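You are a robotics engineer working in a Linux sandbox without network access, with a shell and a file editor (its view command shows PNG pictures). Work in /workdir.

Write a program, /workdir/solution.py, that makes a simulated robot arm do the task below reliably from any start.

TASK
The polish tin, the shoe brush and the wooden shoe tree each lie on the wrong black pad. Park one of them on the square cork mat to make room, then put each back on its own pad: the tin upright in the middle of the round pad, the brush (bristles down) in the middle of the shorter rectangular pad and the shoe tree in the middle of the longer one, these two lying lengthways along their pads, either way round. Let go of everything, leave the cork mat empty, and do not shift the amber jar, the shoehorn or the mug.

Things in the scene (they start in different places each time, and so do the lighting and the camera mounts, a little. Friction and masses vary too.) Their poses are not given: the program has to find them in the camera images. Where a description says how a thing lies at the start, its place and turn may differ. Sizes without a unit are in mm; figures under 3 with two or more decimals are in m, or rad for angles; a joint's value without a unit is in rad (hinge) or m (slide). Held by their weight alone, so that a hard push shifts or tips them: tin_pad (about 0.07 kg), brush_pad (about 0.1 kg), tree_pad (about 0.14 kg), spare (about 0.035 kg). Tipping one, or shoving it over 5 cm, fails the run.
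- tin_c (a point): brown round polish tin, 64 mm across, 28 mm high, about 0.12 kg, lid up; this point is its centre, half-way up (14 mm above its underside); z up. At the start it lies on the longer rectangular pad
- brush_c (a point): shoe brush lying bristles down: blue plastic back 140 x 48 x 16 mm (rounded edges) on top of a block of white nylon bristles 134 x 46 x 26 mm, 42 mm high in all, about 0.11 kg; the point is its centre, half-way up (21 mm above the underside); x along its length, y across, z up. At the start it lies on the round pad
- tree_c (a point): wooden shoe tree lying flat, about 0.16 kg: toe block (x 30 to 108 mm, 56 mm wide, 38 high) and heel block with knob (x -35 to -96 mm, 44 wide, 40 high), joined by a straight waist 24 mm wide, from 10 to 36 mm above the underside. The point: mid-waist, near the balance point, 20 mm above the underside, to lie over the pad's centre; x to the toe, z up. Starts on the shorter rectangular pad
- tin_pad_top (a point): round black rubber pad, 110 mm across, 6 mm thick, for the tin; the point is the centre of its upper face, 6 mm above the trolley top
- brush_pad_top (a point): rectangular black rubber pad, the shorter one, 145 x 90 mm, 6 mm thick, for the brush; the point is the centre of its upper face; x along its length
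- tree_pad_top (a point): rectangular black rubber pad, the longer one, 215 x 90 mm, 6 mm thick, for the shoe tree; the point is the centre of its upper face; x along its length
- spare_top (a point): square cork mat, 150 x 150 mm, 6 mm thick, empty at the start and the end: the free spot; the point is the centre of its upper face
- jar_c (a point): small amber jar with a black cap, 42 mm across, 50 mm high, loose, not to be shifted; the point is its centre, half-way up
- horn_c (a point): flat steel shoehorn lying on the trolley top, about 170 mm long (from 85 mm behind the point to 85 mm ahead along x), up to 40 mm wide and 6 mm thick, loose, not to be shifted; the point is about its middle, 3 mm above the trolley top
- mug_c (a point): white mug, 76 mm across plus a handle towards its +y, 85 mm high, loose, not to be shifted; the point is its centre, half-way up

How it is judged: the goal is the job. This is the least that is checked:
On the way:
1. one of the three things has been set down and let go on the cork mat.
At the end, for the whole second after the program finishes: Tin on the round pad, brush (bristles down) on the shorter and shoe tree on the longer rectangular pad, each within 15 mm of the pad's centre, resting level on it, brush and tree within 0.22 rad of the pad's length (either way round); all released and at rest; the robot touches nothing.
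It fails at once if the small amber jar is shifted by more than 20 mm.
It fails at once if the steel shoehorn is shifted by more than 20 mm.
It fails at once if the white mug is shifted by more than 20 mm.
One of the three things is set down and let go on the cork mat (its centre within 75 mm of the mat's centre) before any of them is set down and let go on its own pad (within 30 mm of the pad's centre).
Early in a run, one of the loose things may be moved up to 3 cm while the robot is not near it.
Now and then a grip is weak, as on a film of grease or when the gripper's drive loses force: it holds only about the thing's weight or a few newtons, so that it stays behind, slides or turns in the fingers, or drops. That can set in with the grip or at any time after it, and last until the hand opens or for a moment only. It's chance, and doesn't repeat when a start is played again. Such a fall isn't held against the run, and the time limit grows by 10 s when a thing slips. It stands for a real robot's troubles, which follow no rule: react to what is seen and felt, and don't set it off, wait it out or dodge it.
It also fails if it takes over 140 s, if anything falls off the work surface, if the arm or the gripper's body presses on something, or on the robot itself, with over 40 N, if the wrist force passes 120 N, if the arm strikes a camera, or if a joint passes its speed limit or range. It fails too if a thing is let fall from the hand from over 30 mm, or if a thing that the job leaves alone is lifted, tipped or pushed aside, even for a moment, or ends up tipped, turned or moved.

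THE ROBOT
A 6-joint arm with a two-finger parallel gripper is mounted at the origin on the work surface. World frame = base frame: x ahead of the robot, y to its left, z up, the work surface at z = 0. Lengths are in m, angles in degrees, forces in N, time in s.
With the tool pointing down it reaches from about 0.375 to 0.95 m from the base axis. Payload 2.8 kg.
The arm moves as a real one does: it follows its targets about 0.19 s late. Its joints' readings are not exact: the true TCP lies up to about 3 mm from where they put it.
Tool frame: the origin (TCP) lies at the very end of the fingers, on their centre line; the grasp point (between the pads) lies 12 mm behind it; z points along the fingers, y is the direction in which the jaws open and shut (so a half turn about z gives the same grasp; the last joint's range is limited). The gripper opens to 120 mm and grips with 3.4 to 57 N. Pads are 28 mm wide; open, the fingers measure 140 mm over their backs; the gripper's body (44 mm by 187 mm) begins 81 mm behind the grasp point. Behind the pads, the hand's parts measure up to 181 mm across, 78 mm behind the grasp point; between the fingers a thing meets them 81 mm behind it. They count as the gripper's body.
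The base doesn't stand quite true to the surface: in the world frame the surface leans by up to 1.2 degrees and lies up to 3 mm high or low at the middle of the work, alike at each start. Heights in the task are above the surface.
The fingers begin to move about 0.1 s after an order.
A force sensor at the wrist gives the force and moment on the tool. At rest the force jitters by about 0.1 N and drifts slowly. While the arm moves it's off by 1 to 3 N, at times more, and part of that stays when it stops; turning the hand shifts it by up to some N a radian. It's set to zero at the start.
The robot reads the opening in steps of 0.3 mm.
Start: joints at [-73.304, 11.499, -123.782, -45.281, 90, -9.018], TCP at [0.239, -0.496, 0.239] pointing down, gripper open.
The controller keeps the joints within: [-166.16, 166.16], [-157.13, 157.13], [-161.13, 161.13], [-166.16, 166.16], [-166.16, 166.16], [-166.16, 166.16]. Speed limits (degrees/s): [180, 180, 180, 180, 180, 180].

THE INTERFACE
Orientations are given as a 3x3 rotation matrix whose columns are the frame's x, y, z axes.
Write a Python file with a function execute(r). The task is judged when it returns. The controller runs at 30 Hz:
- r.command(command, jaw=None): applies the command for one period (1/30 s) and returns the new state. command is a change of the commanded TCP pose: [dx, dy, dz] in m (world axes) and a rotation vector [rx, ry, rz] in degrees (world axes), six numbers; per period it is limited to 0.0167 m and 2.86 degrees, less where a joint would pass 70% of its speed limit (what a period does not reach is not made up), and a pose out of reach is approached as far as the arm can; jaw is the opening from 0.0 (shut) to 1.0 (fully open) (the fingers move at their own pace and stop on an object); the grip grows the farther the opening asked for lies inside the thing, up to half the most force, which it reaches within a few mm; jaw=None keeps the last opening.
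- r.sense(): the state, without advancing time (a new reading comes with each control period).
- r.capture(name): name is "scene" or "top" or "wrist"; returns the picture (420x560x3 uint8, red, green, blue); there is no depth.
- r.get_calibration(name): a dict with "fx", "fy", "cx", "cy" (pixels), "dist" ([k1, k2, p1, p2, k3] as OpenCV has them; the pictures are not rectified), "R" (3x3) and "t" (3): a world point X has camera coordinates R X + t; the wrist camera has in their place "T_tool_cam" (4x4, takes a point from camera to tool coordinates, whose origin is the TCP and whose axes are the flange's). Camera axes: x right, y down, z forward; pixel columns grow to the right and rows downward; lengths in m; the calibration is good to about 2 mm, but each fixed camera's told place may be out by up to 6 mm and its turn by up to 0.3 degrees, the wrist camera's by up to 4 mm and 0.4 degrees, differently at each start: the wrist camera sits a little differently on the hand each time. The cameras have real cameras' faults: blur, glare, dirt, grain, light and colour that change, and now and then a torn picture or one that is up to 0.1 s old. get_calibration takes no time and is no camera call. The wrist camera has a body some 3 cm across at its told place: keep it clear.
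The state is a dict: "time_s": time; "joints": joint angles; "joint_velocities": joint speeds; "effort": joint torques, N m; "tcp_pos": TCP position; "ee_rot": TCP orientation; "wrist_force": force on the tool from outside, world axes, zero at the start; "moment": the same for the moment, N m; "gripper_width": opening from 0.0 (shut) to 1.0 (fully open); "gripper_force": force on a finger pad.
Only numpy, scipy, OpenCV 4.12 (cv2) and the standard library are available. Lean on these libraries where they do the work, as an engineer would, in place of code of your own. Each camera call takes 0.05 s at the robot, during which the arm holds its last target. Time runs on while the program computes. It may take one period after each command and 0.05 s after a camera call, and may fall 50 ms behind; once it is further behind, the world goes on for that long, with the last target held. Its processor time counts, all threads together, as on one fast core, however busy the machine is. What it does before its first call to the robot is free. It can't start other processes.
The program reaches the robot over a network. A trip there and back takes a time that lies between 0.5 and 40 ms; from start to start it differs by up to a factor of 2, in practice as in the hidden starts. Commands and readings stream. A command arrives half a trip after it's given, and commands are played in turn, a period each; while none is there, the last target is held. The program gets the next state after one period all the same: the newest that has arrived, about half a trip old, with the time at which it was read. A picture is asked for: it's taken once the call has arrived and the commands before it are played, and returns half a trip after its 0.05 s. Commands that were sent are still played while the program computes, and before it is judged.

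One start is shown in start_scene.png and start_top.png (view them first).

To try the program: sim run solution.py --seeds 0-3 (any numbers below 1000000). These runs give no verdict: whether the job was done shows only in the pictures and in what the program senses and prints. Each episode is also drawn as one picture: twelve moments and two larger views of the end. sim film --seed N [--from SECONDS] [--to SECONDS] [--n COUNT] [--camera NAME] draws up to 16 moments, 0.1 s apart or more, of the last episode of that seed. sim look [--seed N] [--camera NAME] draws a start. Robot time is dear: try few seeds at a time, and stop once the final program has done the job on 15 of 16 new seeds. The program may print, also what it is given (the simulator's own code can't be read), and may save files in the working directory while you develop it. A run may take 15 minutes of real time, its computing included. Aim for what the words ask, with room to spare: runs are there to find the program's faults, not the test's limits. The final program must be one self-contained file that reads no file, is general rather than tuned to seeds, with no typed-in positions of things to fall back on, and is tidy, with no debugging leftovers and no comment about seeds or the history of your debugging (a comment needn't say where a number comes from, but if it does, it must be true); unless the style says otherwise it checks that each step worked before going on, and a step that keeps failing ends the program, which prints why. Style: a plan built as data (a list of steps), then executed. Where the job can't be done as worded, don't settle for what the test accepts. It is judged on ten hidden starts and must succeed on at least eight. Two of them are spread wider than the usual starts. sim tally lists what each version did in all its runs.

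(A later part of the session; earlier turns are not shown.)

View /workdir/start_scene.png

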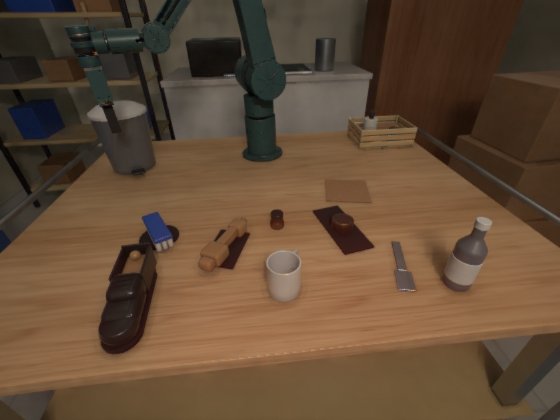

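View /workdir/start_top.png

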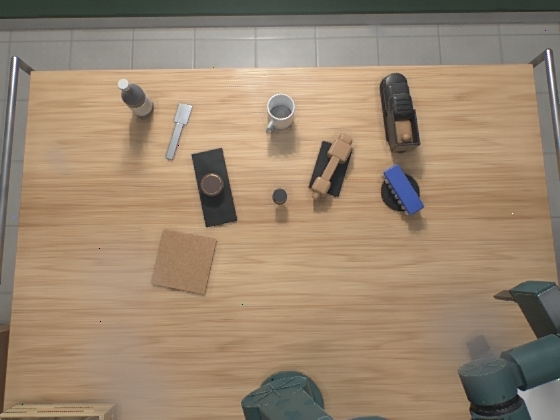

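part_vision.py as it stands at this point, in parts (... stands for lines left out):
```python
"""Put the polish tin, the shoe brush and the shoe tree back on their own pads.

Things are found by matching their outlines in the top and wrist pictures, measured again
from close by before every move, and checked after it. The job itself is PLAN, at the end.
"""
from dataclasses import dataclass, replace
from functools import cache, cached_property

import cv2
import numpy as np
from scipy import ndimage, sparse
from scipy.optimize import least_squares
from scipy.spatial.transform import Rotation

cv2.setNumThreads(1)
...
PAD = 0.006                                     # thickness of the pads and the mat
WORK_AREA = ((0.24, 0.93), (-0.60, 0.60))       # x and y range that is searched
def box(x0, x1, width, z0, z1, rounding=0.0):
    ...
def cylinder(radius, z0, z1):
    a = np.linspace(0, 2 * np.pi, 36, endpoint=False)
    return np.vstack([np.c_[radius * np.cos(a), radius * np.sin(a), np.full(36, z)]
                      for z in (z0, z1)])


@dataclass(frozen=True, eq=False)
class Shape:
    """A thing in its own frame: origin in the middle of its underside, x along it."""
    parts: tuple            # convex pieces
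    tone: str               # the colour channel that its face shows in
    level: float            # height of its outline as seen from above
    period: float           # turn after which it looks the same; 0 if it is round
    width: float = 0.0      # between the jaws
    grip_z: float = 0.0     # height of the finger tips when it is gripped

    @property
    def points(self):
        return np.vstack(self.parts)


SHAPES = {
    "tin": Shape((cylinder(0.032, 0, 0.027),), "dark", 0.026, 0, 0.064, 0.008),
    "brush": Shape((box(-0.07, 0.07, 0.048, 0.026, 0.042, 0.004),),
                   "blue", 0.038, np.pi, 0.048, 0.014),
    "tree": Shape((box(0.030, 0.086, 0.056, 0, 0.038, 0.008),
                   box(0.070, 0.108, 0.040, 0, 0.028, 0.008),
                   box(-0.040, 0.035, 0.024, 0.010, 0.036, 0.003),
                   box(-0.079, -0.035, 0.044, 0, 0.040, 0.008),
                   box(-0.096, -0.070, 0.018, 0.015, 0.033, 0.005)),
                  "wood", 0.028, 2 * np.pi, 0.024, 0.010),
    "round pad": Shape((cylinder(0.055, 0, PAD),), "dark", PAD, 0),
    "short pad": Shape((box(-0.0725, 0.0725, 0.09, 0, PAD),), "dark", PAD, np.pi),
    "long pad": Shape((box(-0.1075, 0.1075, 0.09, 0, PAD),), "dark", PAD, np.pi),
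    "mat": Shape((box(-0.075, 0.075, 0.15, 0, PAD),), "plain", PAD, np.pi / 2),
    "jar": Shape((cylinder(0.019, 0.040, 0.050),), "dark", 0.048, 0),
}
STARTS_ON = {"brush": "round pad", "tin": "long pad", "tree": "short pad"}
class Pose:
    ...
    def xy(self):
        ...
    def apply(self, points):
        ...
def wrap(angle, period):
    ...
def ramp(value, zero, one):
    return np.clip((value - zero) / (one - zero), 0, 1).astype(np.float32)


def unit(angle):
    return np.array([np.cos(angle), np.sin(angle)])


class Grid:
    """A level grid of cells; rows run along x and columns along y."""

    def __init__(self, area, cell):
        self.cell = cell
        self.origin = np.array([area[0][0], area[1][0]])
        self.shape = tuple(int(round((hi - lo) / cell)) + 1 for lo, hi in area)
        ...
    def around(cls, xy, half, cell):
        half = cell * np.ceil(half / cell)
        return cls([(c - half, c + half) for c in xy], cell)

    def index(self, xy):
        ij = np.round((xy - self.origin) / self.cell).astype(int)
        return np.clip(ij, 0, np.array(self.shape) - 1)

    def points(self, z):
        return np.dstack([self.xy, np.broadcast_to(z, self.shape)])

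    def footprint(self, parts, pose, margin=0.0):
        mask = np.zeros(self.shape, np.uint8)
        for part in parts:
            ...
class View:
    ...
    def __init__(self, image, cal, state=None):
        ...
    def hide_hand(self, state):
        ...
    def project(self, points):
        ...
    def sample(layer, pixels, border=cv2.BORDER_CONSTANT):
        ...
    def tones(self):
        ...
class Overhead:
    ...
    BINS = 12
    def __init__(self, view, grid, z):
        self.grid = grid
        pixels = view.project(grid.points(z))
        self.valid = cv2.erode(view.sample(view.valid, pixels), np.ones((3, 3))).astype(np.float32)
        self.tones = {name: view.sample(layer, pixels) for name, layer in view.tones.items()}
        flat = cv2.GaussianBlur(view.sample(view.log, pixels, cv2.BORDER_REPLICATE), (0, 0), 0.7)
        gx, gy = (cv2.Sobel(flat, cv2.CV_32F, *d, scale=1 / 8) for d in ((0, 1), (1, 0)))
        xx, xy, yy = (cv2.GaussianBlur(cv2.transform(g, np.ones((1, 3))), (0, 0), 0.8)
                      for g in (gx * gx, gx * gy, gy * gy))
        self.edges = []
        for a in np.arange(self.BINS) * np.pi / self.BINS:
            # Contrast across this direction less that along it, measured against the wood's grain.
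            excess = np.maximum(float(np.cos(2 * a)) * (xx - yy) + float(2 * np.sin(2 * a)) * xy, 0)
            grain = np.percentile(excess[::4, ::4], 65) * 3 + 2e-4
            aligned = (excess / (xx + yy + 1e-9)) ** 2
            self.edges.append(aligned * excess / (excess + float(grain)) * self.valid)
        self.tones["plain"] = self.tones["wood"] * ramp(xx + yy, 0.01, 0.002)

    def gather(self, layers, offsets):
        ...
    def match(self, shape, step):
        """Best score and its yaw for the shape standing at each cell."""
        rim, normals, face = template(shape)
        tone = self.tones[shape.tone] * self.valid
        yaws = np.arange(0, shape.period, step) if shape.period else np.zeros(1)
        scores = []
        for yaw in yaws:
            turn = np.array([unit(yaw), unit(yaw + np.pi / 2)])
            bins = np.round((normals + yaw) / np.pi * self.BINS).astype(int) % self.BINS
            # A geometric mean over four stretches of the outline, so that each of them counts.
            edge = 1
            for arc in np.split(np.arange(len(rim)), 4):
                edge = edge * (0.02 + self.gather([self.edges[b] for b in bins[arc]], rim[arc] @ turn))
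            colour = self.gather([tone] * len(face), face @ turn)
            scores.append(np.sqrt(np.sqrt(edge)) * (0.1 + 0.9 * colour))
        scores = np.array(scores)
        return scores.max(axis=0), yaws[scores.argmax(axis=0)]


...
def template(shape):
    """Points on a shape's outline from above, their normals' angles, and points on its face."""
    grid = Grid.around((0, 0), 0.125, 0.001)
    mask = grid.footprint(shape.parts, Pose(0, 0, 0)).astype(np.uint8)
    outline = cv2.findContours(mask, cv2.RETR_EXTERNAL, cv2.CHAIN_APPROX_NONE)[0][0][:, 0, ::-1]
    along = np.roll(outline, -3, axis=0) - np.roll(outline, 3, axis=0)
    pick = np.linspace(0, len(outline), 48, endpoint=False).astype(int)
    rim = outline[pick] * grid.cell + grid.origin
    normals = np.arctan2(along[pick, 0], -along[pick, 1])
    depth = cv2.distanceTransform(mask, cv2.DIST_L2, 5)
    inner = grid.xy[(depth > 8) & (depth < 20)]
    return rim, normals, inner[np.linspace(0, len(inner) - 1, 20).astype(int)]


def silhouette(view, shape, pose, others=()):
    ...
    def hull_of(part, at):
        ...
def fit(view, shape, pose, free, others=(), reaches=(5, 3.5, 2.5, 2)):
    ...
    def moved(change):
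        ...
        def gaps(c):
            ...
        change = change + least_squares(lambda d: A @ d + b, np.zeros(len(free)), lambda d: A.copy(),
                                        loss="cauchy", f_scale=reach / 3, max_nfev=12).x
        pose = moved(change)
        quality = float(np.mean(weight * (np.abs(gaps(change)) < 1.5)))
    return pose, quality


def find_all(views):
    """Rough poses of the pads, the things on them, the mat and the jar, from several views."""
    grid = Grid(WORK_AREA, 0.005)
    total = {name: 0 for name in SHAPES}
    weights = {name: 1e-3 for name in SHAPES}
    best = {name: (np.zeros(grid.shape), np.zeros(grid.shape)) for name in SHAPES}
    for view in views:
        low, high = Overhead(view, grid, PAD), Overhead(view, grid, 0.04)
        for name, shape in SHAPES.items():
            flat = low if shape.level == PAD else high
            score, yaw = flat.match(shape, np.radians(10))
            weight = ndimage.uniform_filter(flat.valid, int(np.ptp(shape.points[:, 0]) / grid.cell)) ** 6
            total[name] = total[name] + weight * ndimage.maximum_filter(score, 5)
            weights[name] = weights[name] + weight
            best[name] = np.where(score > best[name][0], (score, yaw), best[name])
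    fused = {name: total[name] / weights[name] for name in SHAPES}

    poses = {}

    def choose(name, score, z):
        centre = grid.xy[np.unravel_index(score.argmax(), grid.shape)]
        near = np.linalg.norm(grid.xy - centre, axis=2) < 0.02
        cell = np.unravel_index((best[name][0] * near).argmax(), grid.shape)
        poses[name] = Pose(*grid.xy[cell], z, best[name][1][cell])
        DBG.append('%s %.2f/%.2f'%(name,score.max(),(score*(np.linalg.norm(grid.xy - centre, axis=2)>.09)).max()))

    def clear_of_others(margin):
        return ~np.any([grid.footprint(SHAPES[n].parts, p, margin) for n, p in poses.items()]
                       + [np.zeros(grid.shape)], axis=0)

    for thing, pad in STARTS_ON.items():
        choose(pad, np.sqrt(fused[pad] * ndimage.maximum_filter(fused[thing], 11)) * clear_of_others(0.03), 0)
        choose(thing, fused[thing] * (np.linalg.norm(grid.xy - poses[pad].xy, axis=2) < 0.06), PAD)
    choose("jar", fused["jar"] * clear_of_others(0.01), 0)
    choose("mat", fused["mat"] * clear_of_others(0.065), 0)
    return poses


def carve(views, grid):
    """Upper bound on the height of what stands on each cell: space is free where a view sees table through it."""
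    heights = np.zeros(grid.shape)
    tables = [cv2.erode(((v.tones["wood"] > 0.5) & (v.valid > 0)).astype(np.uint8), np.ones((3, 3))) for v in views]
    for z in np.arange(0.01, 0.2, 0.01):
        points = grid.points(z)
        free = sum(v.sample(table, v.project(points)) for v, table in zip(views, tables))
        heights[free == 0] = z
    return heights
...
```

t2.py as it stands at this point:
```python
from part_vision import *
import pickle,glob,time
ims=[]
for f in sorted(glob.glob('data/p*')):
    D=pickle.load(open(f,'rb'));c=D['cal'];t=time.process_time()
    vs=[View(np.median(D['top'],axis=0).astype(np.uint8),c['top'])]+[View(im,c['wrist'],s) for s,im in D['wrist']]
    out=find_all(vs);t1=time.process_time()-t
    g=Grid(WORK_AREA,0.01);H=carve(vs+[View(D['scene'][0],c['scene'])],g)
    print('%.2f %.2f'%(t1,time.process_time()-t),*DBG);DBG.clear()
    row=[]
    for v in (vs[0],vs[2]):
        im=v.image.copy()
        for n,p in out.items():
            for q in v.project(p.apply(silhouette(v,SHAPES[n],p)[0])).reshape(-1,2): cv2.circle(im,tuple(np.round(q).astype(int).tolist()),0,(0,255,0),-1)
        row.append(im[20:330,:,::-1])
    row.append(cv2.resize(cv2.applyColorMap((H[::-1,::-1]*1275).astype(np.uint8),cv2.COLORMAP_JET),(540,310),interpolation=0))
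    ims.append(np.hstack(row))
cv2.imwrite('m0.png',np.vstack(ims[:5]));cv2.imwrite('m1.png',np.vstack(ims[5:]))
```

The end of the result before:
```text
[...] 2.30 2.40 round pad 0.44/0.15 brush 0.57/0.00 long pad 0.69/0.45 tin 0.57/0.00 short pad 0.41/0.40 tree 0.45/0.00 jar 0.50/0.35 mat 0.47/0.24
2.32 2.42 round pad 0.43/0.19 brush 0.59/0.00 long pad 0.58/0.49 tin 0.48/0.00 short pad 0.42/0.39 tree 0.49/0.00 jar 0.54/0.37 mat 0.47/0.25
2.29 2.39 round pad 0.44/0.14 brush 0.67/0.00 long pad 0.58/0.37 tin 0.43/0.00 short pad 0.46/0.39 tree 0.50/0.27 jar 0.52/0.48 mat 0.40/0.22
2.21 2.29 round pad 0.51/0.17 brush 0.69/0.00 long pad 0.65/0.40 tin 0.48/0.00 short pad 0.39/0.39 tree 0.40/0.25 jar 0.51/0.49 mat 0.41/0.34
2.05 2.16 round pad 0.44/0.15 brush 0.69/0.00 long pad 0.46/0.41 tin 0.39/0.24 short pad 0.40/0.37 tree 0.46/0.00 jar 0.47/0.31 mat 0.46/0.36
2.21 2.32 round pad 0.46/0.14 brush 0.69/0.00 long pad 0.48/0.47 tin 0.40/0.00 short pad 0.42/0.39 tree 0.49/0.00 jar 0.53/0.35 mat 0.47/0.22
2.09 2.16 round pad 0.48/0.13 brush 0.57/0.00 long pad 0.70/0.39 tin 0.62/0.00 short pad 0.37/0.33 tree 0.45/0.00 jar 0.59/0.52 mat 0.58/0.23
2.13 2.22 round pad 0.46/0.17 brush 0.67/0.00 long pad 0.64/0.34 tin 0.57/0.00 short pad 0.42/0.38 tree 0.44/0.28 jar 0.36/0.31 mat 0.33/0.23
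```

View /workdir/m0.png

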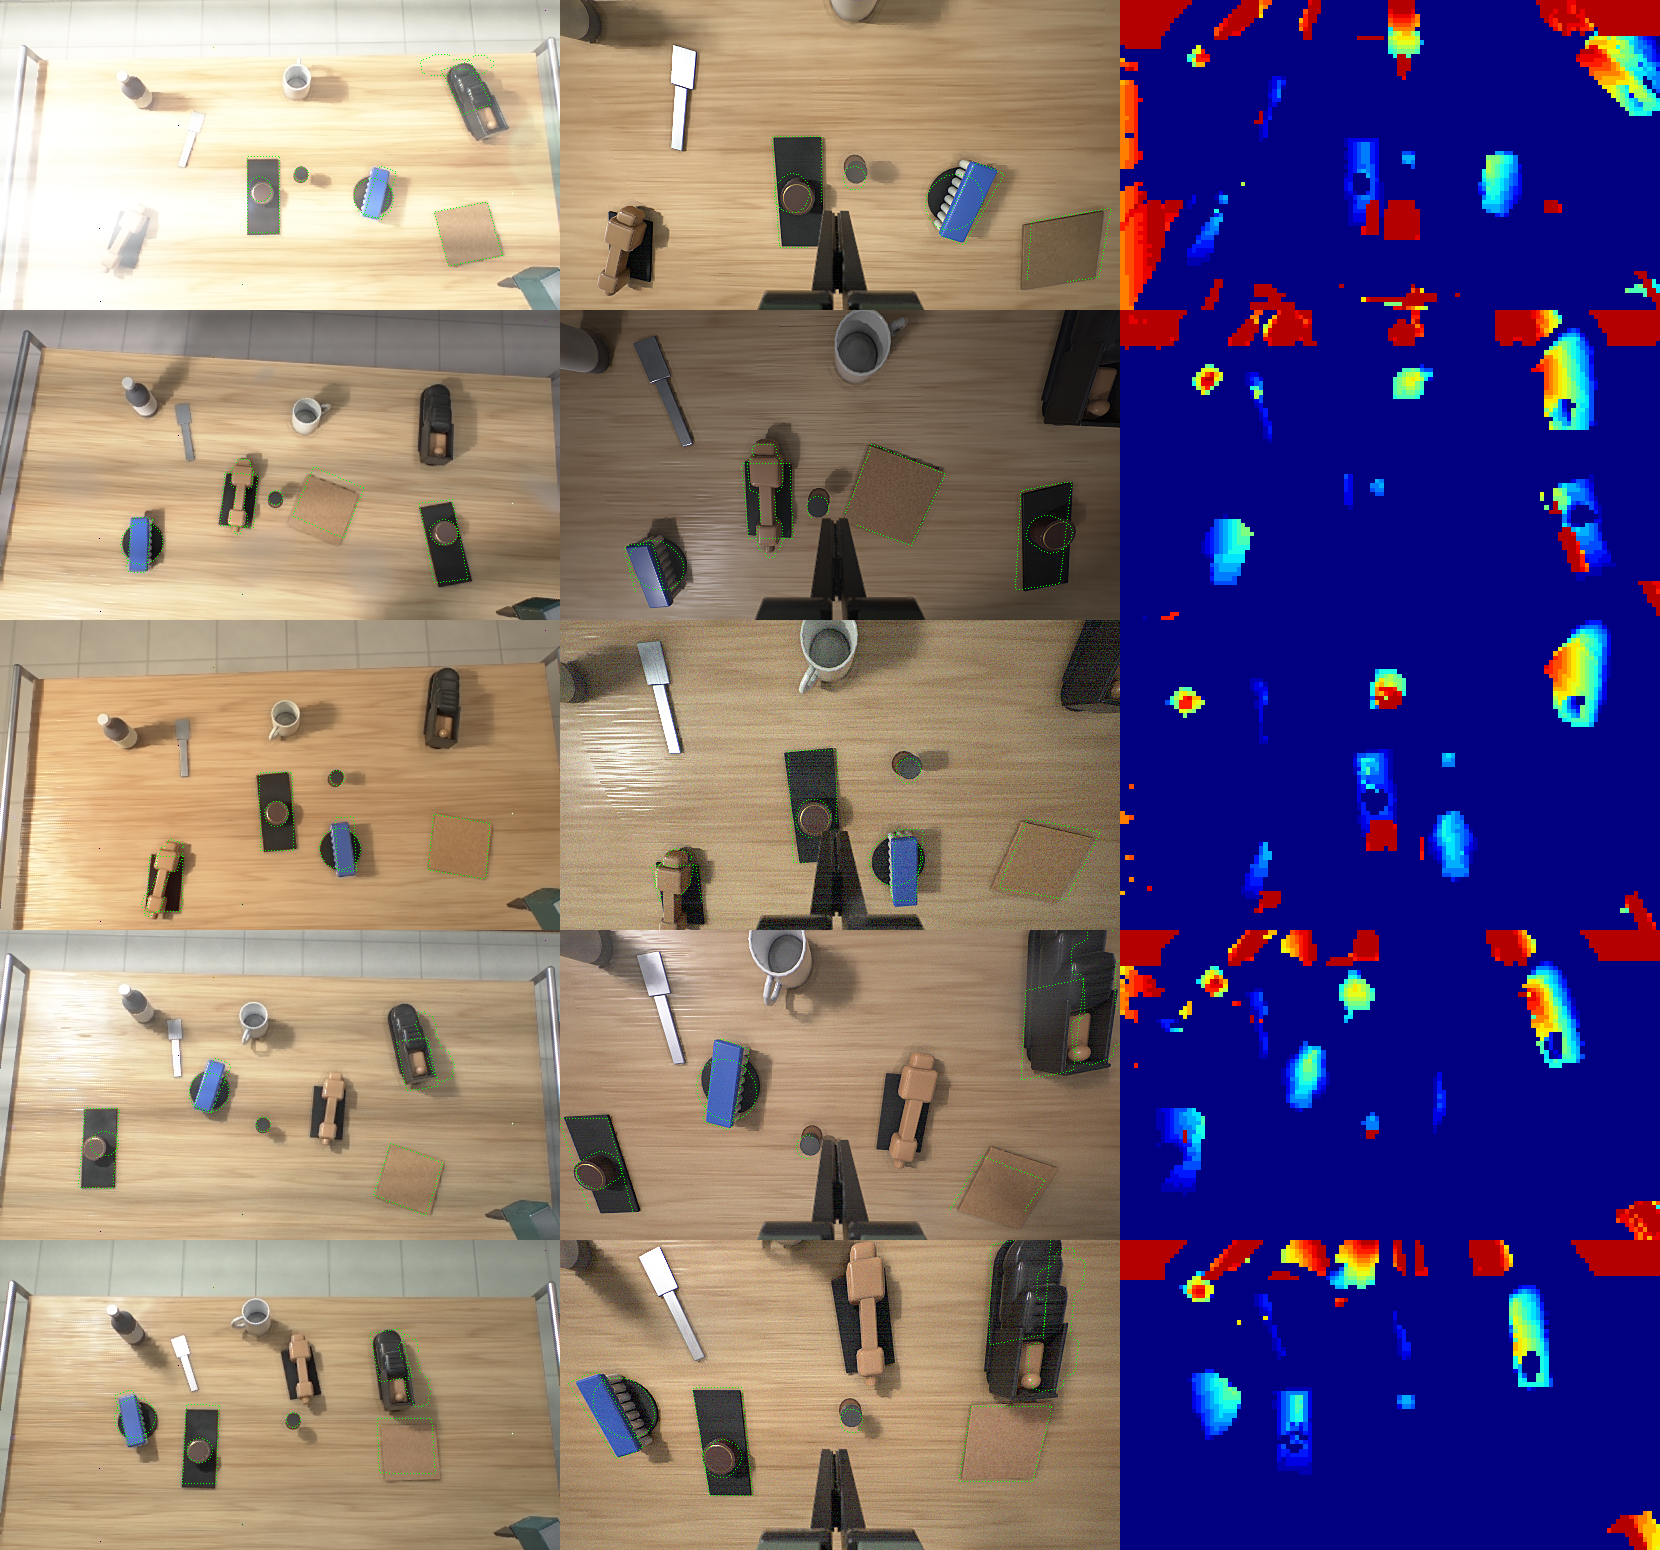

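```bash
cd /workdir; python3 - <<'E'
s=open('part_vision.py').read()
s=s.replace("rim, normals, face = template(shape)","rim, normals, face, surround = template(shape)")
s=s.replace('''            scores.append(np.sqrt(np.sqrt(edge)) * (0.1 + 0.9 * colour))
''','''            score = np.sqrt(np.sqrt(edge)) * (0.1 + 0.9 * colour)
            if not shape.width:     # pads, mat and jar have bare table around them
                score *= self.gather([bare] * len(surround), surround @ turn) ** 2
            scores.append(score)
''')
s=s.replace('''        yaws = np.arange(0, shape''','''        bare = np.maximum(self.tones["wood"], 1 - self.valid)
        yaws = np.arange(0, shape''')
s=s.replace('''"""Points on a shape's outline from above, their normals' angles, and points on its face."""''','''"""A shape from above: outline points, their normals' angles, points inside and outside it."""''')
s=s.replace('''    return rim, normals, inner[np.linspace(0, len(inner) - 1, 20).astype(int)]
''','''    face = inner[np.linspace(0, len(inner) - 1, 20).astype(int)]
    return rim, normals, face, (rim + 0.014 * unit(normals).T)[::2]
''')
s=s.replace("normals = np.arctan2(along[pick, 0], -along[pick, 1])","normals = np.arctan2(-along[pick, 0], along[pick, 1])")
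s=s.replace('''    for z in np.arange(0.01, 0.2, 0.01):
        points = grid.points(z)
        free = sum(v.sample(table, v.project(points)) for v, table in zip(views, tables))
        heights[free == 0] = z
''','''    solid = np.ones(grid.shape, bool)
    for z in np.arange(0.02, 0.2, 0.01):
        for view, table in zip(views, tables):
            solid &= view.sample(table, view.project(grid.points(z))) == 0
        heights[solid] = z
''')
s=s.replace('''    def choose(name, score, z):
        centre = grid.xy[np.unravel_index(score.argmax(), grid.shape)]
        near = np.linalg.norm(grid.xy - centre, axis=2) < 0.02
        cell = np.unravel_index((best[name][0] * near).argmax(), grid.shape)
''','''    def choose(name, score, z):
        centre = grid.xy[np.unravel_index(score.argmax(), grid.shape)]
        near = np.linalg.norm(grid.xy - centre, axis=2) < 0.03
        cell = np.unravel_index((best[name][0] * near).argmax(), grid.shape)
''')
open('part_vision.py','w').write(s)
E
python3 -c "
from part_vision import *
r,n,f,s=template(SHAPES['mat']);print(abs(r).max(),abs(s).max(),abs(s).max(1).min())"; python3 t2.py
```

View /workdir/m0.png

```text
0.07500000000000001 0.08900000000000001 0.08489949493661167
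2.34 2.41 round pad 0.30/0.10 brush 0.72/0.00 long pad 0.59/0.24 tin 0.51/0.00 short pad 0.26/0.24 tree 0.31/0.25 jar 0.49/0.29 mat 0.49/0.18
2.30 2.38 round pad 0.33/0.11 brush 0.57/0.00 long pad 0.69/0.44 tin 0.57/0.00 short pad 0.39/0.39 tree 0.45/0.00 jar 0.44/0.14 mat 0.44/0.20
2.20 2.29 round pad 0.35/0.14 brush 0.59/0.00 long pad 0.57/0.45 tin 0.48/0.00 short pad 0.41/0.35 tree 0.49/0.00 jar 0.51/0.32 mat 0.47/0.24
2.18 2.27 round pad 0.37/0.12 brush 0.67/0.00 long pad 0.58/0.34 tin 0.43/0.00 short pad 0.38/0.38 tree 0.45/0.00 jar 0.52/0.21 mat 0.40/0.17
2.08 2.16 round pad 0.39/0.13 brush 0.69/0.00 long pad 0.65/0.35 tin 0.48/0.00 short pad 0.38/0.32 tree 0.47/0.00 jar 0.49/0.36 mat 0.36/0.21
1.73 1.81 round pad 0.34/0.11 brush 0.69/0.00 long pad 0.41/0.40 tin 0.28/0.23 short pad 0.38/0.33 tree 0.46/0.00 jar 0.43/0.17 mat 0.46/0.23
2.20 2.28 round pad 0.36/0.11 brush 0.69/0.00 long pad 0.47/0.46 tin 0.31/0.28 short pad 0.42/0.39 tree 0.49/0.00 jar 0.48/0.27 mat 0.44/0.18
2.04 2.14 round pad 0.40/0.11 brush 0.57/0.00 long pad 0.70/0.34 tin 0.62/0.00 short pad 0.36/0.29 tree 0.45/0.00 jar 0.52/0.45 mat 0.58/0.19
2.17 2.25 round pad 0.36/0.14 brush 0.67/0.00 long pad 0.64/0.33 tin 0.57/0.00 short pad 0.37/0.34 tree 0.48/0.00 jar 0.31/0.21 mat 0.30/0.17
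```

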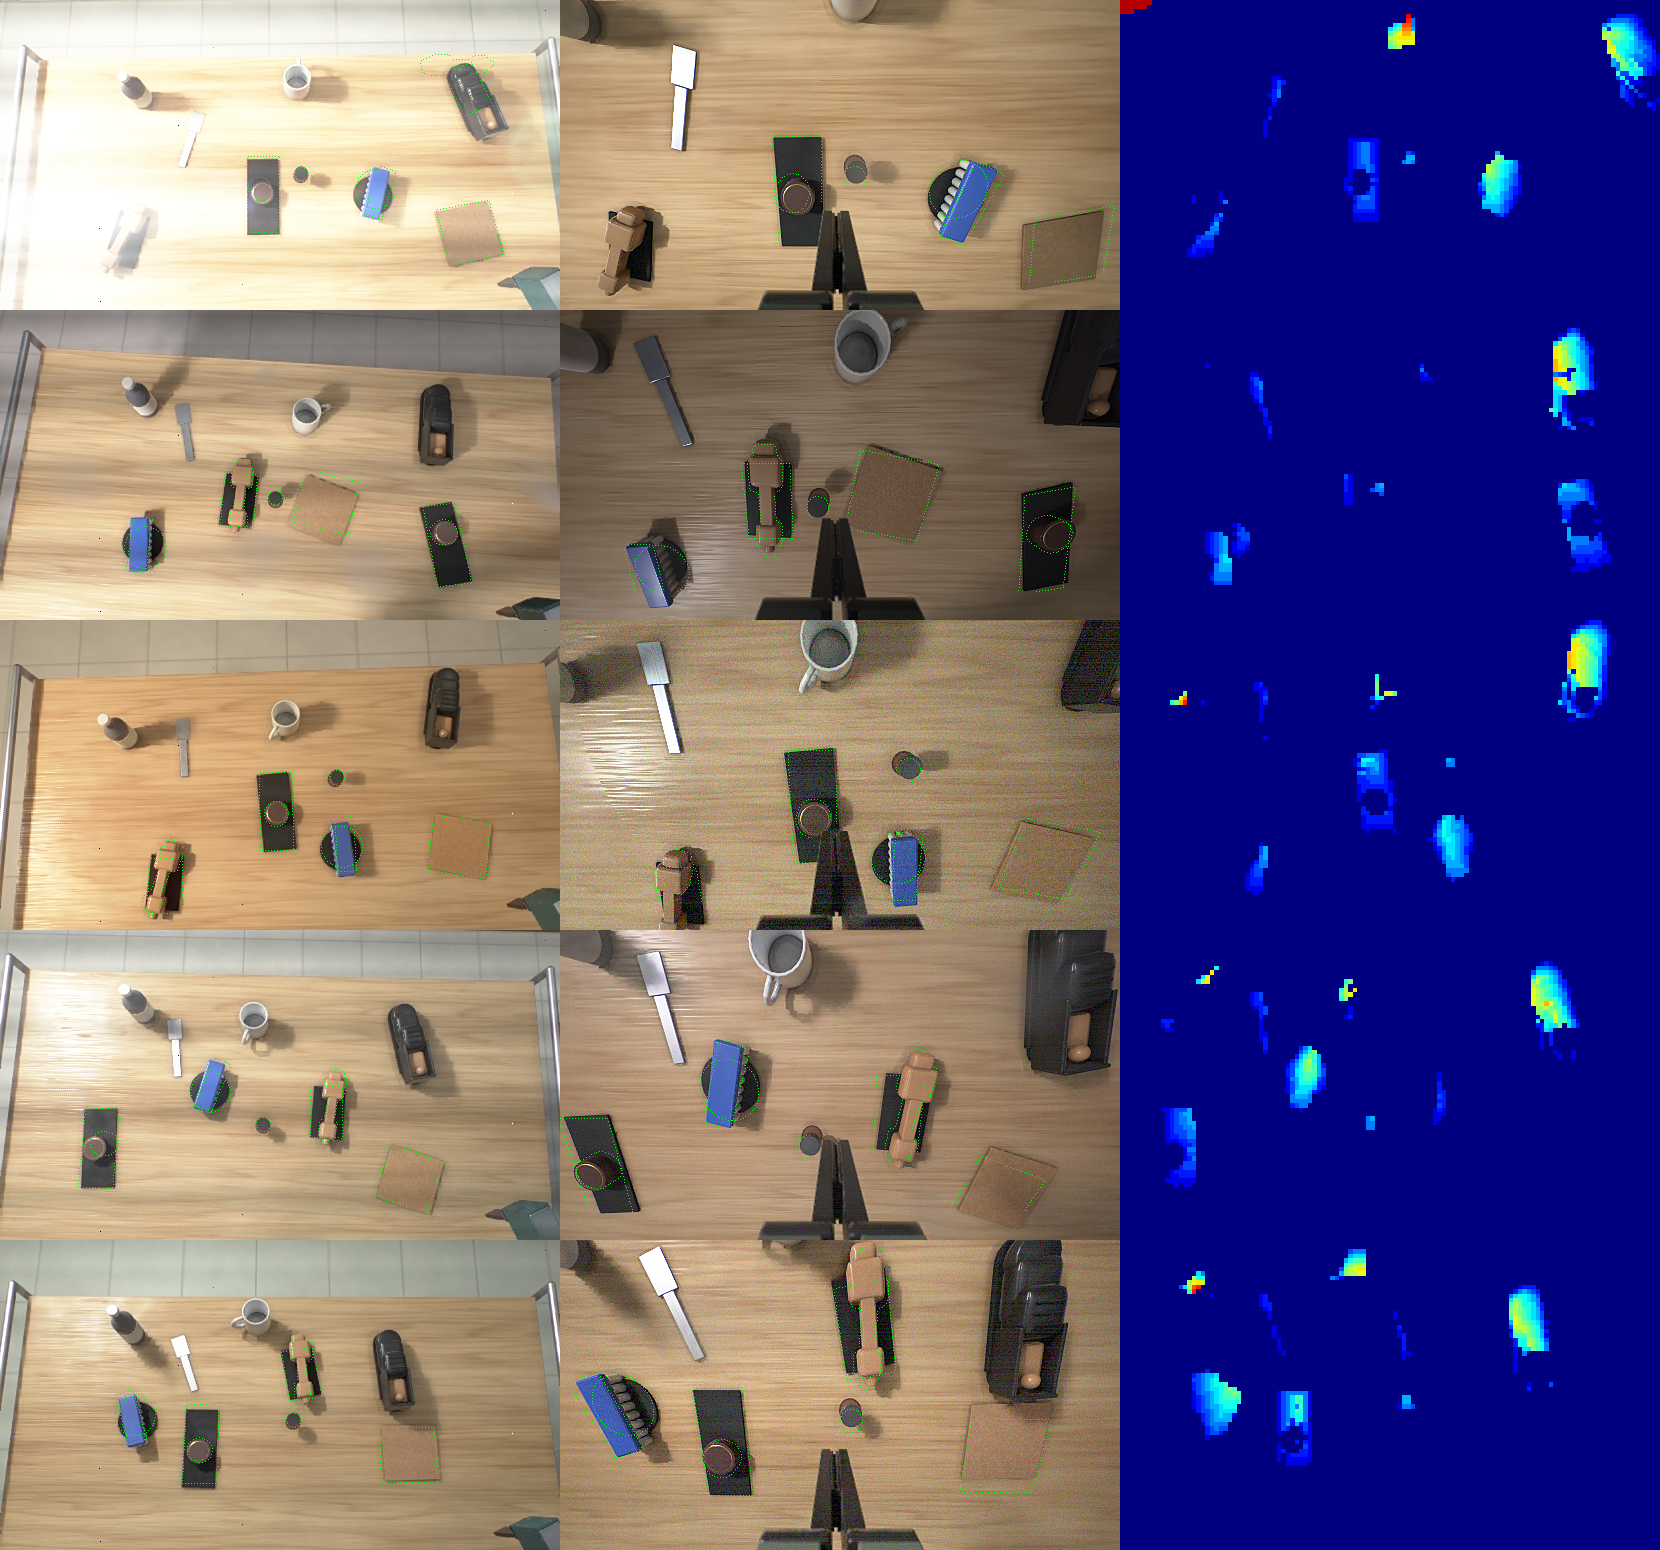

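```bash
cd /workdir; python3 - <<'E'
s=open('part_vision.py').read()
a=s.index("            # A geometric mean over four");b=s.index("            scores.append(score)")
s=s[:a]+'''            # Geometric means over the four sides, so that each of them has to be there.
            edge = clear = 1
            for side in sides:
                edge = edge * (0.02 + self.gather([self.edges[b] for b in bins[side]], rim[side] @ turn))
                if not shape.width:     # pads, mat and jar have bare table around them
                    clear = clear * self.gather(repeat(bare), surround[side][::2] @ turn)
            colour = self.gather(repeat(tone), face @ turn)
            score = np.sqrt(np.sqrt(edge) * clear) * (0.1 + 0.9 * colour)
'''+s[b:]
s=s.replace("[::2]\n\n\ndef sil","\n\n\ndef sil").replace("(rim + 0.014 * unit(normals).T)\n","rim + 0.014 * unit(normals).T\n")
s=s.replace("        yaws = np.arange(0, shape",'''        quadrant = np.round(normals / (np.pi / 2)) % 4
        sides = [quadrant == q for q in range(4)]
        yaws = np.arange(0, shape''')
s=s.replace("from functools import cache, cached_property\n","from functools import cache, cached_property\nfrom itertools import repeat\n")
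s=s.replace("np.sqrt(fused[pad] * ndimage.maximum_filter(fused[thing], 11))","fused[pad] * (0.2 + ndimage.maximum_filter(fused[thing], 11))")
a=s.index("def carve");b=s.index("DBG=[]")
s=s[:a]+'''def tall_things(views, grid, known):
    """Height map of what stands high on the table outside the `known` mask.
    Space is free wherever some view sees the table through it."""
    levels = np.arange(0.05, 0.2, 0.01)
    solid = np.ones((len(levels), *grid.shape), bool) & ~known
    for view in views:
        table = ((view.tones["wood"] > 0.5) & (view.valid > 0)).astype(np.uint8)
        table = cv2.erode(table, np.ones((3, 3)))
        for layer, z in zip(solid, levels):
            layer &= view.sample(table, view.project(grid.points(z))) == 0
    tops = levels[1] + 0.01 * np.cumprod(solid[2:], axis=0).sum(axis=0)
    heights = np.zeros(grid.shape)
    blobs, count = ndimage.label(solid[:4].any(axis=0), np.ones((3, 3)))
    for blob in (blobs == k + 1 for k in range(count)):
        if blob.sum() >= 6:
            hull = cv2.convexHull(np.argwhere(blob)[:, ::-1].astype(np.int32))
            inside = cv2.fillConvexPoly(np.zeros(grid.shape, np.uint8), hull, 1)
            heights = np.maximum(heights, inside * max(np.percentile(tops[blob], 80), 0.09))
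    return heights
'''+s[b:]
open('part_vision.py','w').write(s)
s=open('t2.py').read()
s=s.replace("H=carve(vs+[View(D['scene'][0],c['scene'])],g)","H=tall_things(vs+[View(D['scene'][0],c['scene'])],g,np.any([g.footprint(SHAPES[n].parts,p,0.02) for n,p in out.items()],axis=0))")
open('t2.py','w').write(s)
E
python3 t2.py
```

View /workdir/m0.png

View /workdir/m1.png

```text
2.31 2.41 round pad 0.10/0.04 brush 0.70/0.00 long pad 0.49/0.07 tin 0.50/0.00 short pad 0.08/0.07 tree 0.19/0.13 jar 0.49/0.30 mat 0.48/0.17
2.11 2.19 round pad 0.11/0.06 brush 0.55/0.00 long pad 0.60/0.21 tin 0.56/0.00 short pad 0.19/0.17 tree 0.25/0.24 jar 0.42/0.20 mat 0.43/0.20
1.94 2.00 round pad 0.11/0.07 brush 0.46/0.00 long pad 0.45/0.19 tin 0.47/0.00 short pad 0.17/0.14 tree 0.39/0.00 jar 0.49/0.32 mat 0.47/0.24
2.09 2.18 round pad 0.16/0.06 brush 0.65/0.00 long pad 0.46/0.15 tin 0.42/0.00 short pad 0.15/0.11 tree 0.37/0.00 jar 0.52/0.18 mat 0.40/0.17
2.16 2.25 round pad 0.15/0.06 brush 0.66/0.00 long pad 0.59/0.13 tin 0.48/0.00 short pad 0.13/0.12 tree 0.37/0.00 jar 0.50/0.35 mat 0.36/0.19
2.19 2.28 round pad 0.13/0.05 brush 0.67/0.00 long pad 0.29/0.17 tin 0.28/0.25 short pad 0.14/0.14 tree 0.37/0.00 jar 0.42/0.17 mat 0.46/0.22
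2.15 2.24 round pad 0.14/0.05 brush 0.64/0.00 long pad 0.37/0.23 tin 0.31/0.29 short pad 0.17/0.17 tree 0.36/0.00 jar 0.46/0.27 mat 0.44/0.18
2.03 2.12 round pad 0.18/0.07 brush 0.52/0.00 long pad 0.62/0.12 tin 0.62/0.00 short pad 0.14/0.12 tree 0.38/0.00 jar 0.51/0.44 mat 0.59/0.19
2.16 2.24 round pad 0.12/0.08 brush 0.64/0.00 long pad 0.50/0.15 tin 0.55/0.00 short pad 0.13/0.10 tree 0.39/0.00 jar 0.29/0.20 mat 0.30/0.18
```

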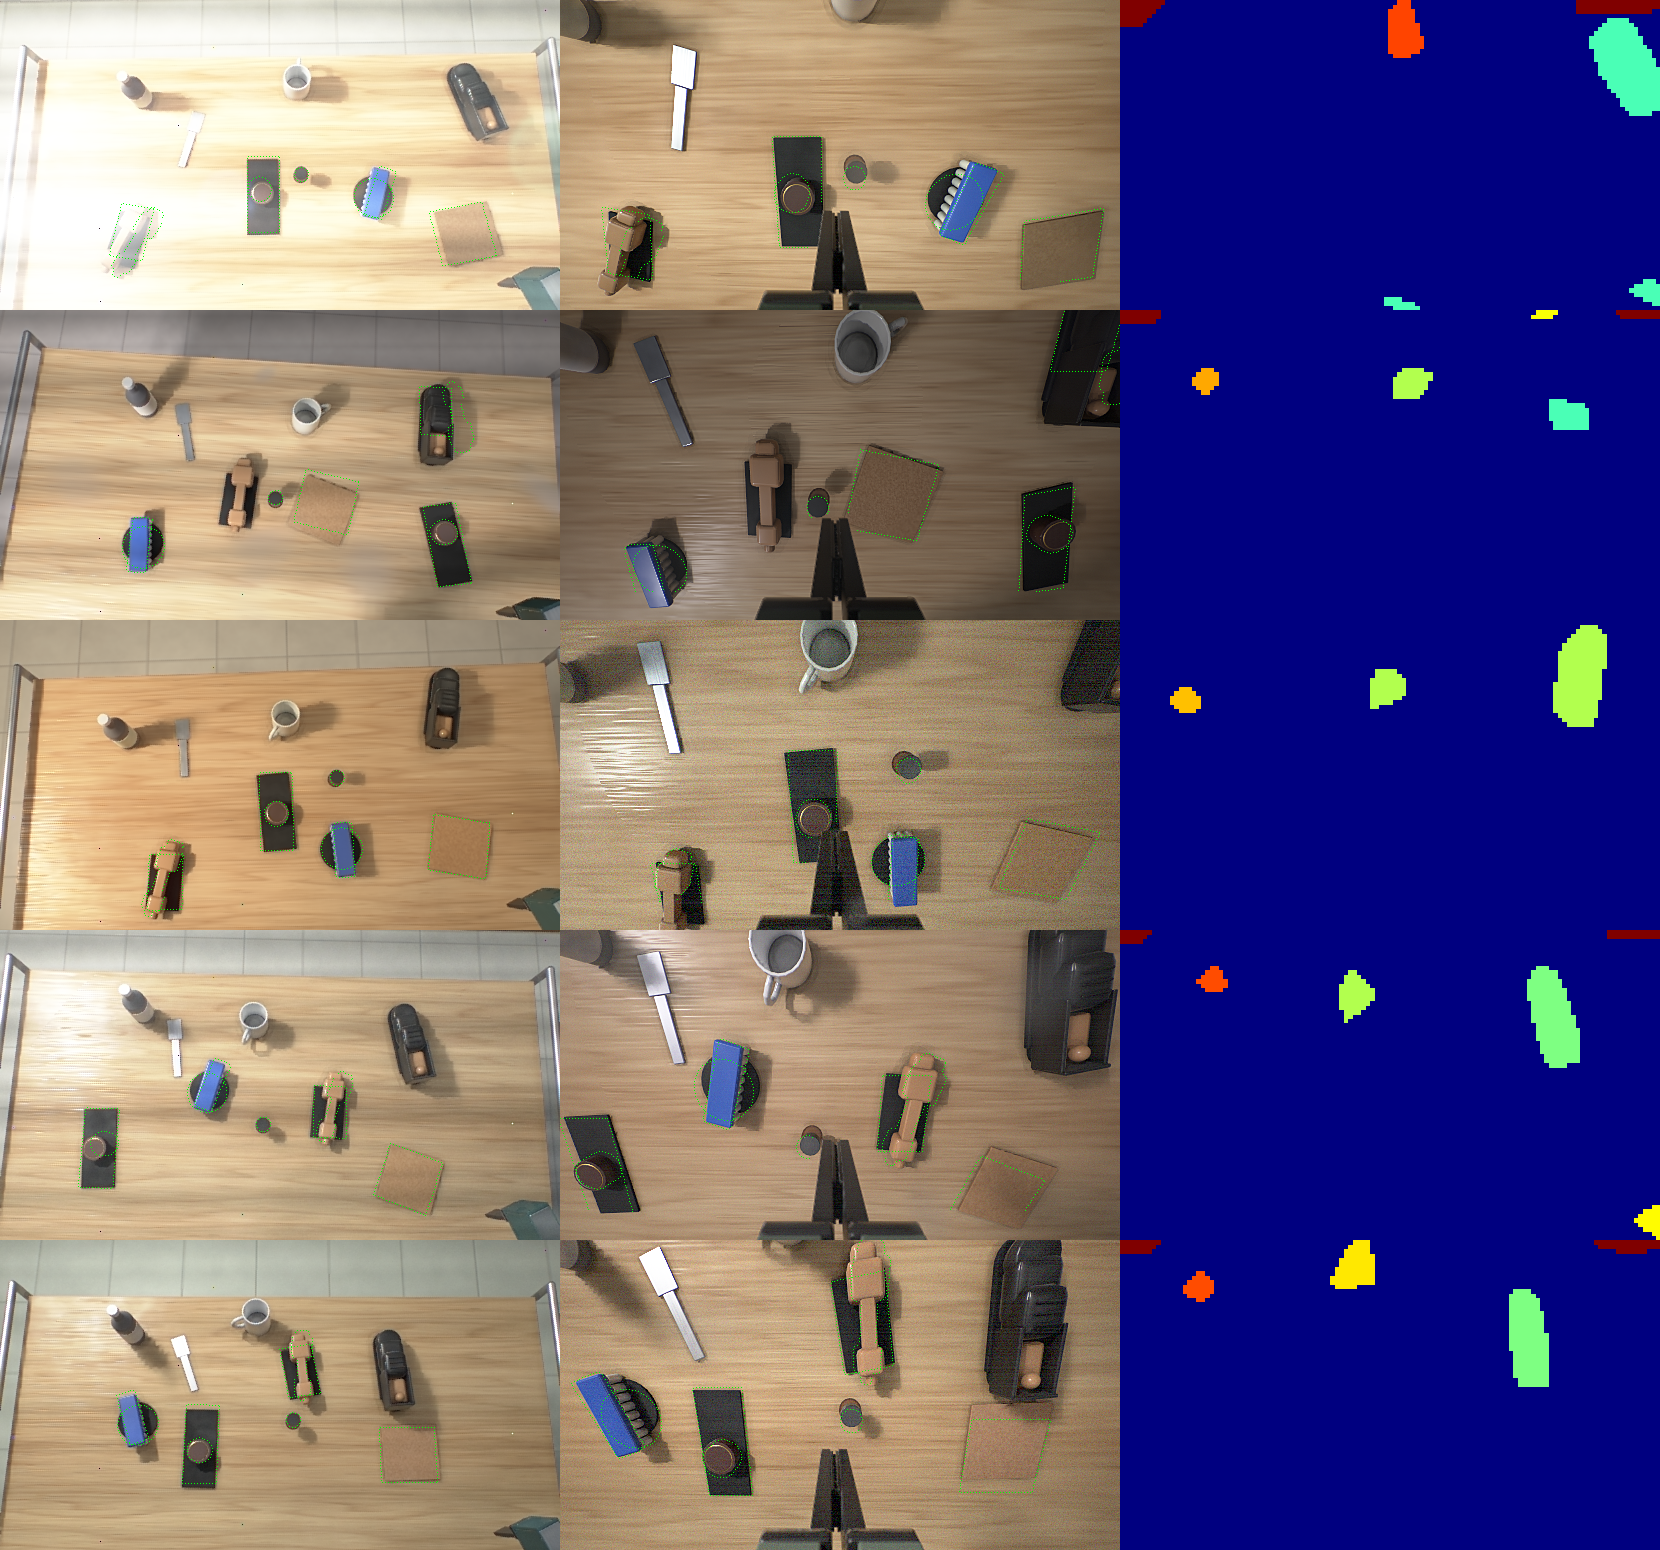

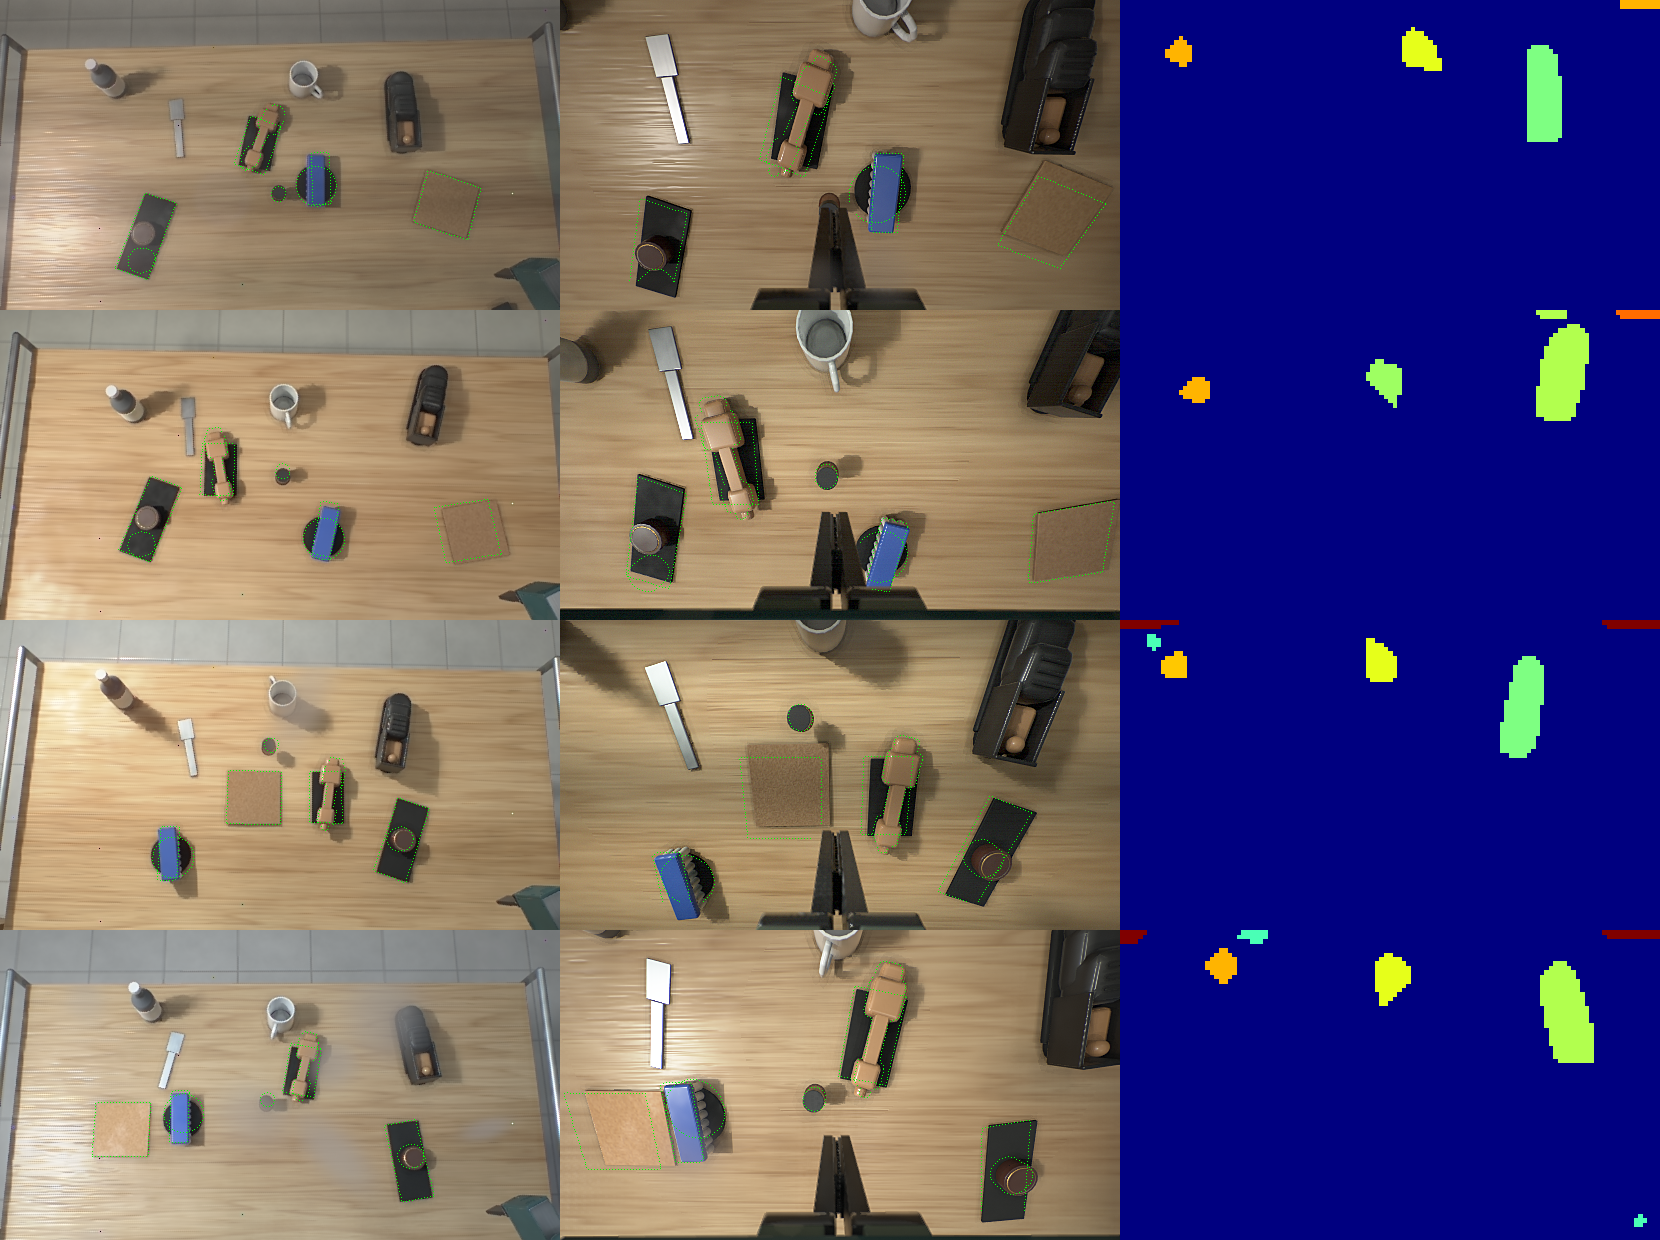

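```bash
cd /workdir; python3 - <<'E'
s=open('part_vision.py').read()
a=s.index("def find_all")
s=s[:a]+'''LEVELS = np.arange(0.05, 0.2, 0.01)


def carve(views, grid):
    """Which cells may be filled at each of LEVELS: space is free where a view sees the table through it."""
    solid = np.ones((len(LEVELS), *grid.shape), bool)
    for view in views:
        table = ((view.tones["wood"] > 0.5) & (view.valid > 0)).astype(np.uint8)
        table = cv2.erode(table, np.ones((3, 3)))
        for layer, z in zip(solid, LEVELS):
            layer &= view.sample(table, view.project(grid.points(z))) == 0
    return solid


def blob_heights(solid):
    """Height map of the carved blobs, each taken as convex and level on top."""
    tops = LEVELS[1] + 0.01 * np.cumprod(solid[2:], axis=0).sum(axis=0)
    heights = np.zeros(tops.shape)
    blobs, count = ndimage.label(solid[:4].any(axis=0), np.ones((3, 3)))
    for blob in (blobs == k + 1 for k in range(count)):
        if blob.sum() >= 8:
            hull = cv2.convexHull(np.argwhere(blob)[:, ::-1].astype(np.int32))
            inside = cv2.fillConvexPoly(np.zeros(tops.shape, np.uint8), hull, 1)
            heights = np.maximum(heights, inside * max(np.percentile(tops[blob], 80), 0.09))
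    return heights


def find_all(views, bulk, doubted):
    """Rough poses of the pads, the things on them, the jar and the mat, from several views.
    `bulk` marks filled space, where no pad can lie; `doubted` lists (name, place) to pass over."""
    grid = Grid(WORK_AREA, 0.005)
    total = dict.fromkeys(SHAPES, 0)
    weights = dict.fromkeys(SHAPES, 1e-3)
    best = dict.fromkeys(SHAPES, np.zeros((2, *grid.shape)))
    for view in views:
        low, high = Overhead(view, grid, PAD), Overhead(view, grid, 0.04)
        for name, shape in SHAPES.items():
            flat = low if shape.level == PAD else high
            score, yaw = flat.match(shape, np.radians(10))
            weight = ndimage.uniform_filter(flat.valid, int(np.ptp(shape.points[:, 0]) / grid.cell)) ** 6
            total[name] = total[name] + weight * ndimage.maximum_filter(score, 5)
            weights[name] = weights[name] + weight
            best[name] = np.where(score > best[name][0], (score, yaw), best[name])
    fused = {name: total[name] / weights[name] for name in SHAPES}
    for name, xy in doubted:
        fused[name] *= np.where(grid.distance(xy) < 0.06, 0.3, 1)
    flatness = 1 - 0.9 * cv2.blur(cv2.resize(bulk.astype(np.float32), grid.shape[::-1]), (17, 17))
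    poses = {}

    def choose(name, score, z):
        near = grid.distance(grid.xy[peak(score)]) < 0.025
        cell = peak(best[name][0] * near)
        poses[name] = Pose(*grid.xy[cell], z, best[name][1][cell])
        DBG.append('%s %.2f/%.2f'%(name,score.max(),(score*(grid.distance(grid.xy[peak(score)])>.09)).max()))

    def unclaimed(margin):
        free = np.ones(grid.shape, bool)
        for name, pose in poses.items():
            free &= ~grid.footprint(SHAPES[name].parts, pose, margin)
        return free

    for thing, pad in STARTS_ON.items():
        loaded = 0.1 + ndimage.maximum_filter(fused[thing], 11)
        choose(pad, fused[pad] * loaded * flatness * unclaimed(0.03), 0)
        choose(thing, fused[thing] * (grid.distance(poses[pad].xy) < 0.045), PAD)
    choose("jar", fused["jar"] * flatness * unclaimed(0.01), 0)
    choose("mat", fused["mat"] * flatness * unclaimed(0.055), 0)
    return poses
DBG=[]
'''
s=s.replace('''    def points(self, z):''','''    def distance(self, xy):
        return np.linalg.norm(self.xy - xy, axis=2)

    def points(self, z):''')
s=s.replace('''class Grid:''','''def peak(score):
    return np.unravel_index(score.argmax(), score.shape)


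class Grid:''')
s=s.replace('''0.027),), "dark", 0.026''','''0.027),), "any", 0.026''')
s=s.replace('''        self.tones["plain"] =''','''        self.tones["any"] = np.ones(grid.shape, np.float32)
        self.tones["plain"] =''')
open('part_vision.py','w').write(s)
s=open('t2.py').read()
s=s.replace("out=find_all(vs);","g=Grid(WORK_AREA,0.01);solid=carve(vs+[View(D['scene'][0],c['scene'])],g);out=find_all(vs,solid[1:3].any(0),[]);")
s=s.replace("H=tall_things(vs+[View(D['scene'][0],c['scene'])],g,np","H=blob_heights(solid&~np")
open('t2.py','w').write(s)
E
sed -i "s/%.2f\/%.2f'%(name/%.3f\/%.3f'%(name/" part_vision.py; python3 t2.py; sed 's#data/p#data0/p#' t2.py > t3.py; python3 t3.py 2>&1 | tail -7
```

```text
2.50 2.51 round pad 0.042/0.023 brush 0.703/0.000 long pad 0.498/0.077 tin 0.621/0.000 short pad 0.061/0.038 tree 0.190/0.000 jar 0.470/0.282 mat 0.481/0.174
2.40 2.40 round pad 0.060/0.033 brush 0.555/0.000 long pad 0.596/0.151 tin 0.739/0.000 short pad 0.139/0.086 tree 0.376/0.000 jar 0.414/0.197 mat 0.434/0.202
2.32 2.33 round pad 0.058/0.036 brush 0.462/0.000 long pad 0.488/0.096 tin 0.662/0.000 short pad 0.138/0.062 tree 0.387/0.000 jar 0.463/0.312 mat 0.473/0.240
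2.41 2.43 round pad 0.069/0.035 brush 0.651/0.000 long pad 0.529/0.083 tin 0.613/0.000 short pad 0.122/0.042 tree 0.366/0.000 jar 0.512/0.165 mat 0.402/0.172
2.48 2.49 round pad 0.082/0.034 brush 0.658/0.000 long pad 0.614/0.077 tin 0.661/0.000 short pad 0.111/0.050 tree 0.372/0.000 jar 0.477/0.322 mat 0.356/0.189
2.58 2.59 round pad 0.076/0.026 brush 0.671/0.000 long pad 0.422/0.112 tin 0.561/0.000 short pad 0.119/0.046 tree 0.366/0.000 jar 0.396/0.165 mat 0.460/0.224
2.67 2.67 round pad 0.082/0.021 brush 0.636/0.000 long pad 0.461/0.101 tin 0.651/0.000 short pad 0.139/0.064 tree 0.363/0.000 jar 0.446/0.263 mat 0.445/0.178
2.52 2.53 round pad 0.100/0.033 brush 0.521/0.000 long pad 0.629/0.085 tin 0.736/0.000 short pad 0.114/0.049 tree 0.377/0.000 jar 0.484/0.338 mat 0.586/0.190
2.46 2.48 round pad 0.052/0.048 brush 0.638/0.000 long pad 0.482/0.089 tin 0.642/0.000 short pad 0.112/0.041 tree 0.392/0.000 jar 0.280/0.201 mat 0.300/0.179
3.18 3.19 round pad 0.089/0.032 brush 0.512/0.000 long pad 0.636/0.104 tin 0.770/0.000 short pad 0.114/0.076 tree 0.399/0.000 jar 0.584/0.256 mat 0.437/0.211
3.26 3.26 round pad 0.059/0.026 brush 0.614/0.000 long pad 0.583/0.110 tin 0.649/0.000 short pad 0.122/0.026 tree 0.346/0.000 jar 0.638/0.264 mat 0.536/0.264
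3.31 3.32 round pad 0.091/0.029 brush 0.659/0.000 long pad 0.426/0.097 tin 0.540/0.000 short pad 0.117/0.071 tree 0.365/0.000 jar 0.428/0.160 mat 0.378/0.199
3.15 3.16 round pad 0.052/0.021 brush 0.560/0.000 long pad 0.503/0.069 tin 0.668/0.000 short pad 0.041/0.041 tree 0.193/0.000 jar 0.495/0.345 mat 0.454/0.176
3.11 3.12 round pad 0.094/0.030 brush 0.567/0.000 long pad 0.644/0.107 tin 0.747/0.000 short pad 0.141/0.057 tree 0.399/0.000 jar 0.487/0.290 mat 0.460/0.186
3.29 3.30 round pad 0.036/0.031 brush 0.656/0.000 long pad 0.500/0.101 tin 0.648/0.000 short pad 0.123/0.064 tree 0.346/0.000 jar 0.504/0.137 mat 0.409/0.170
```

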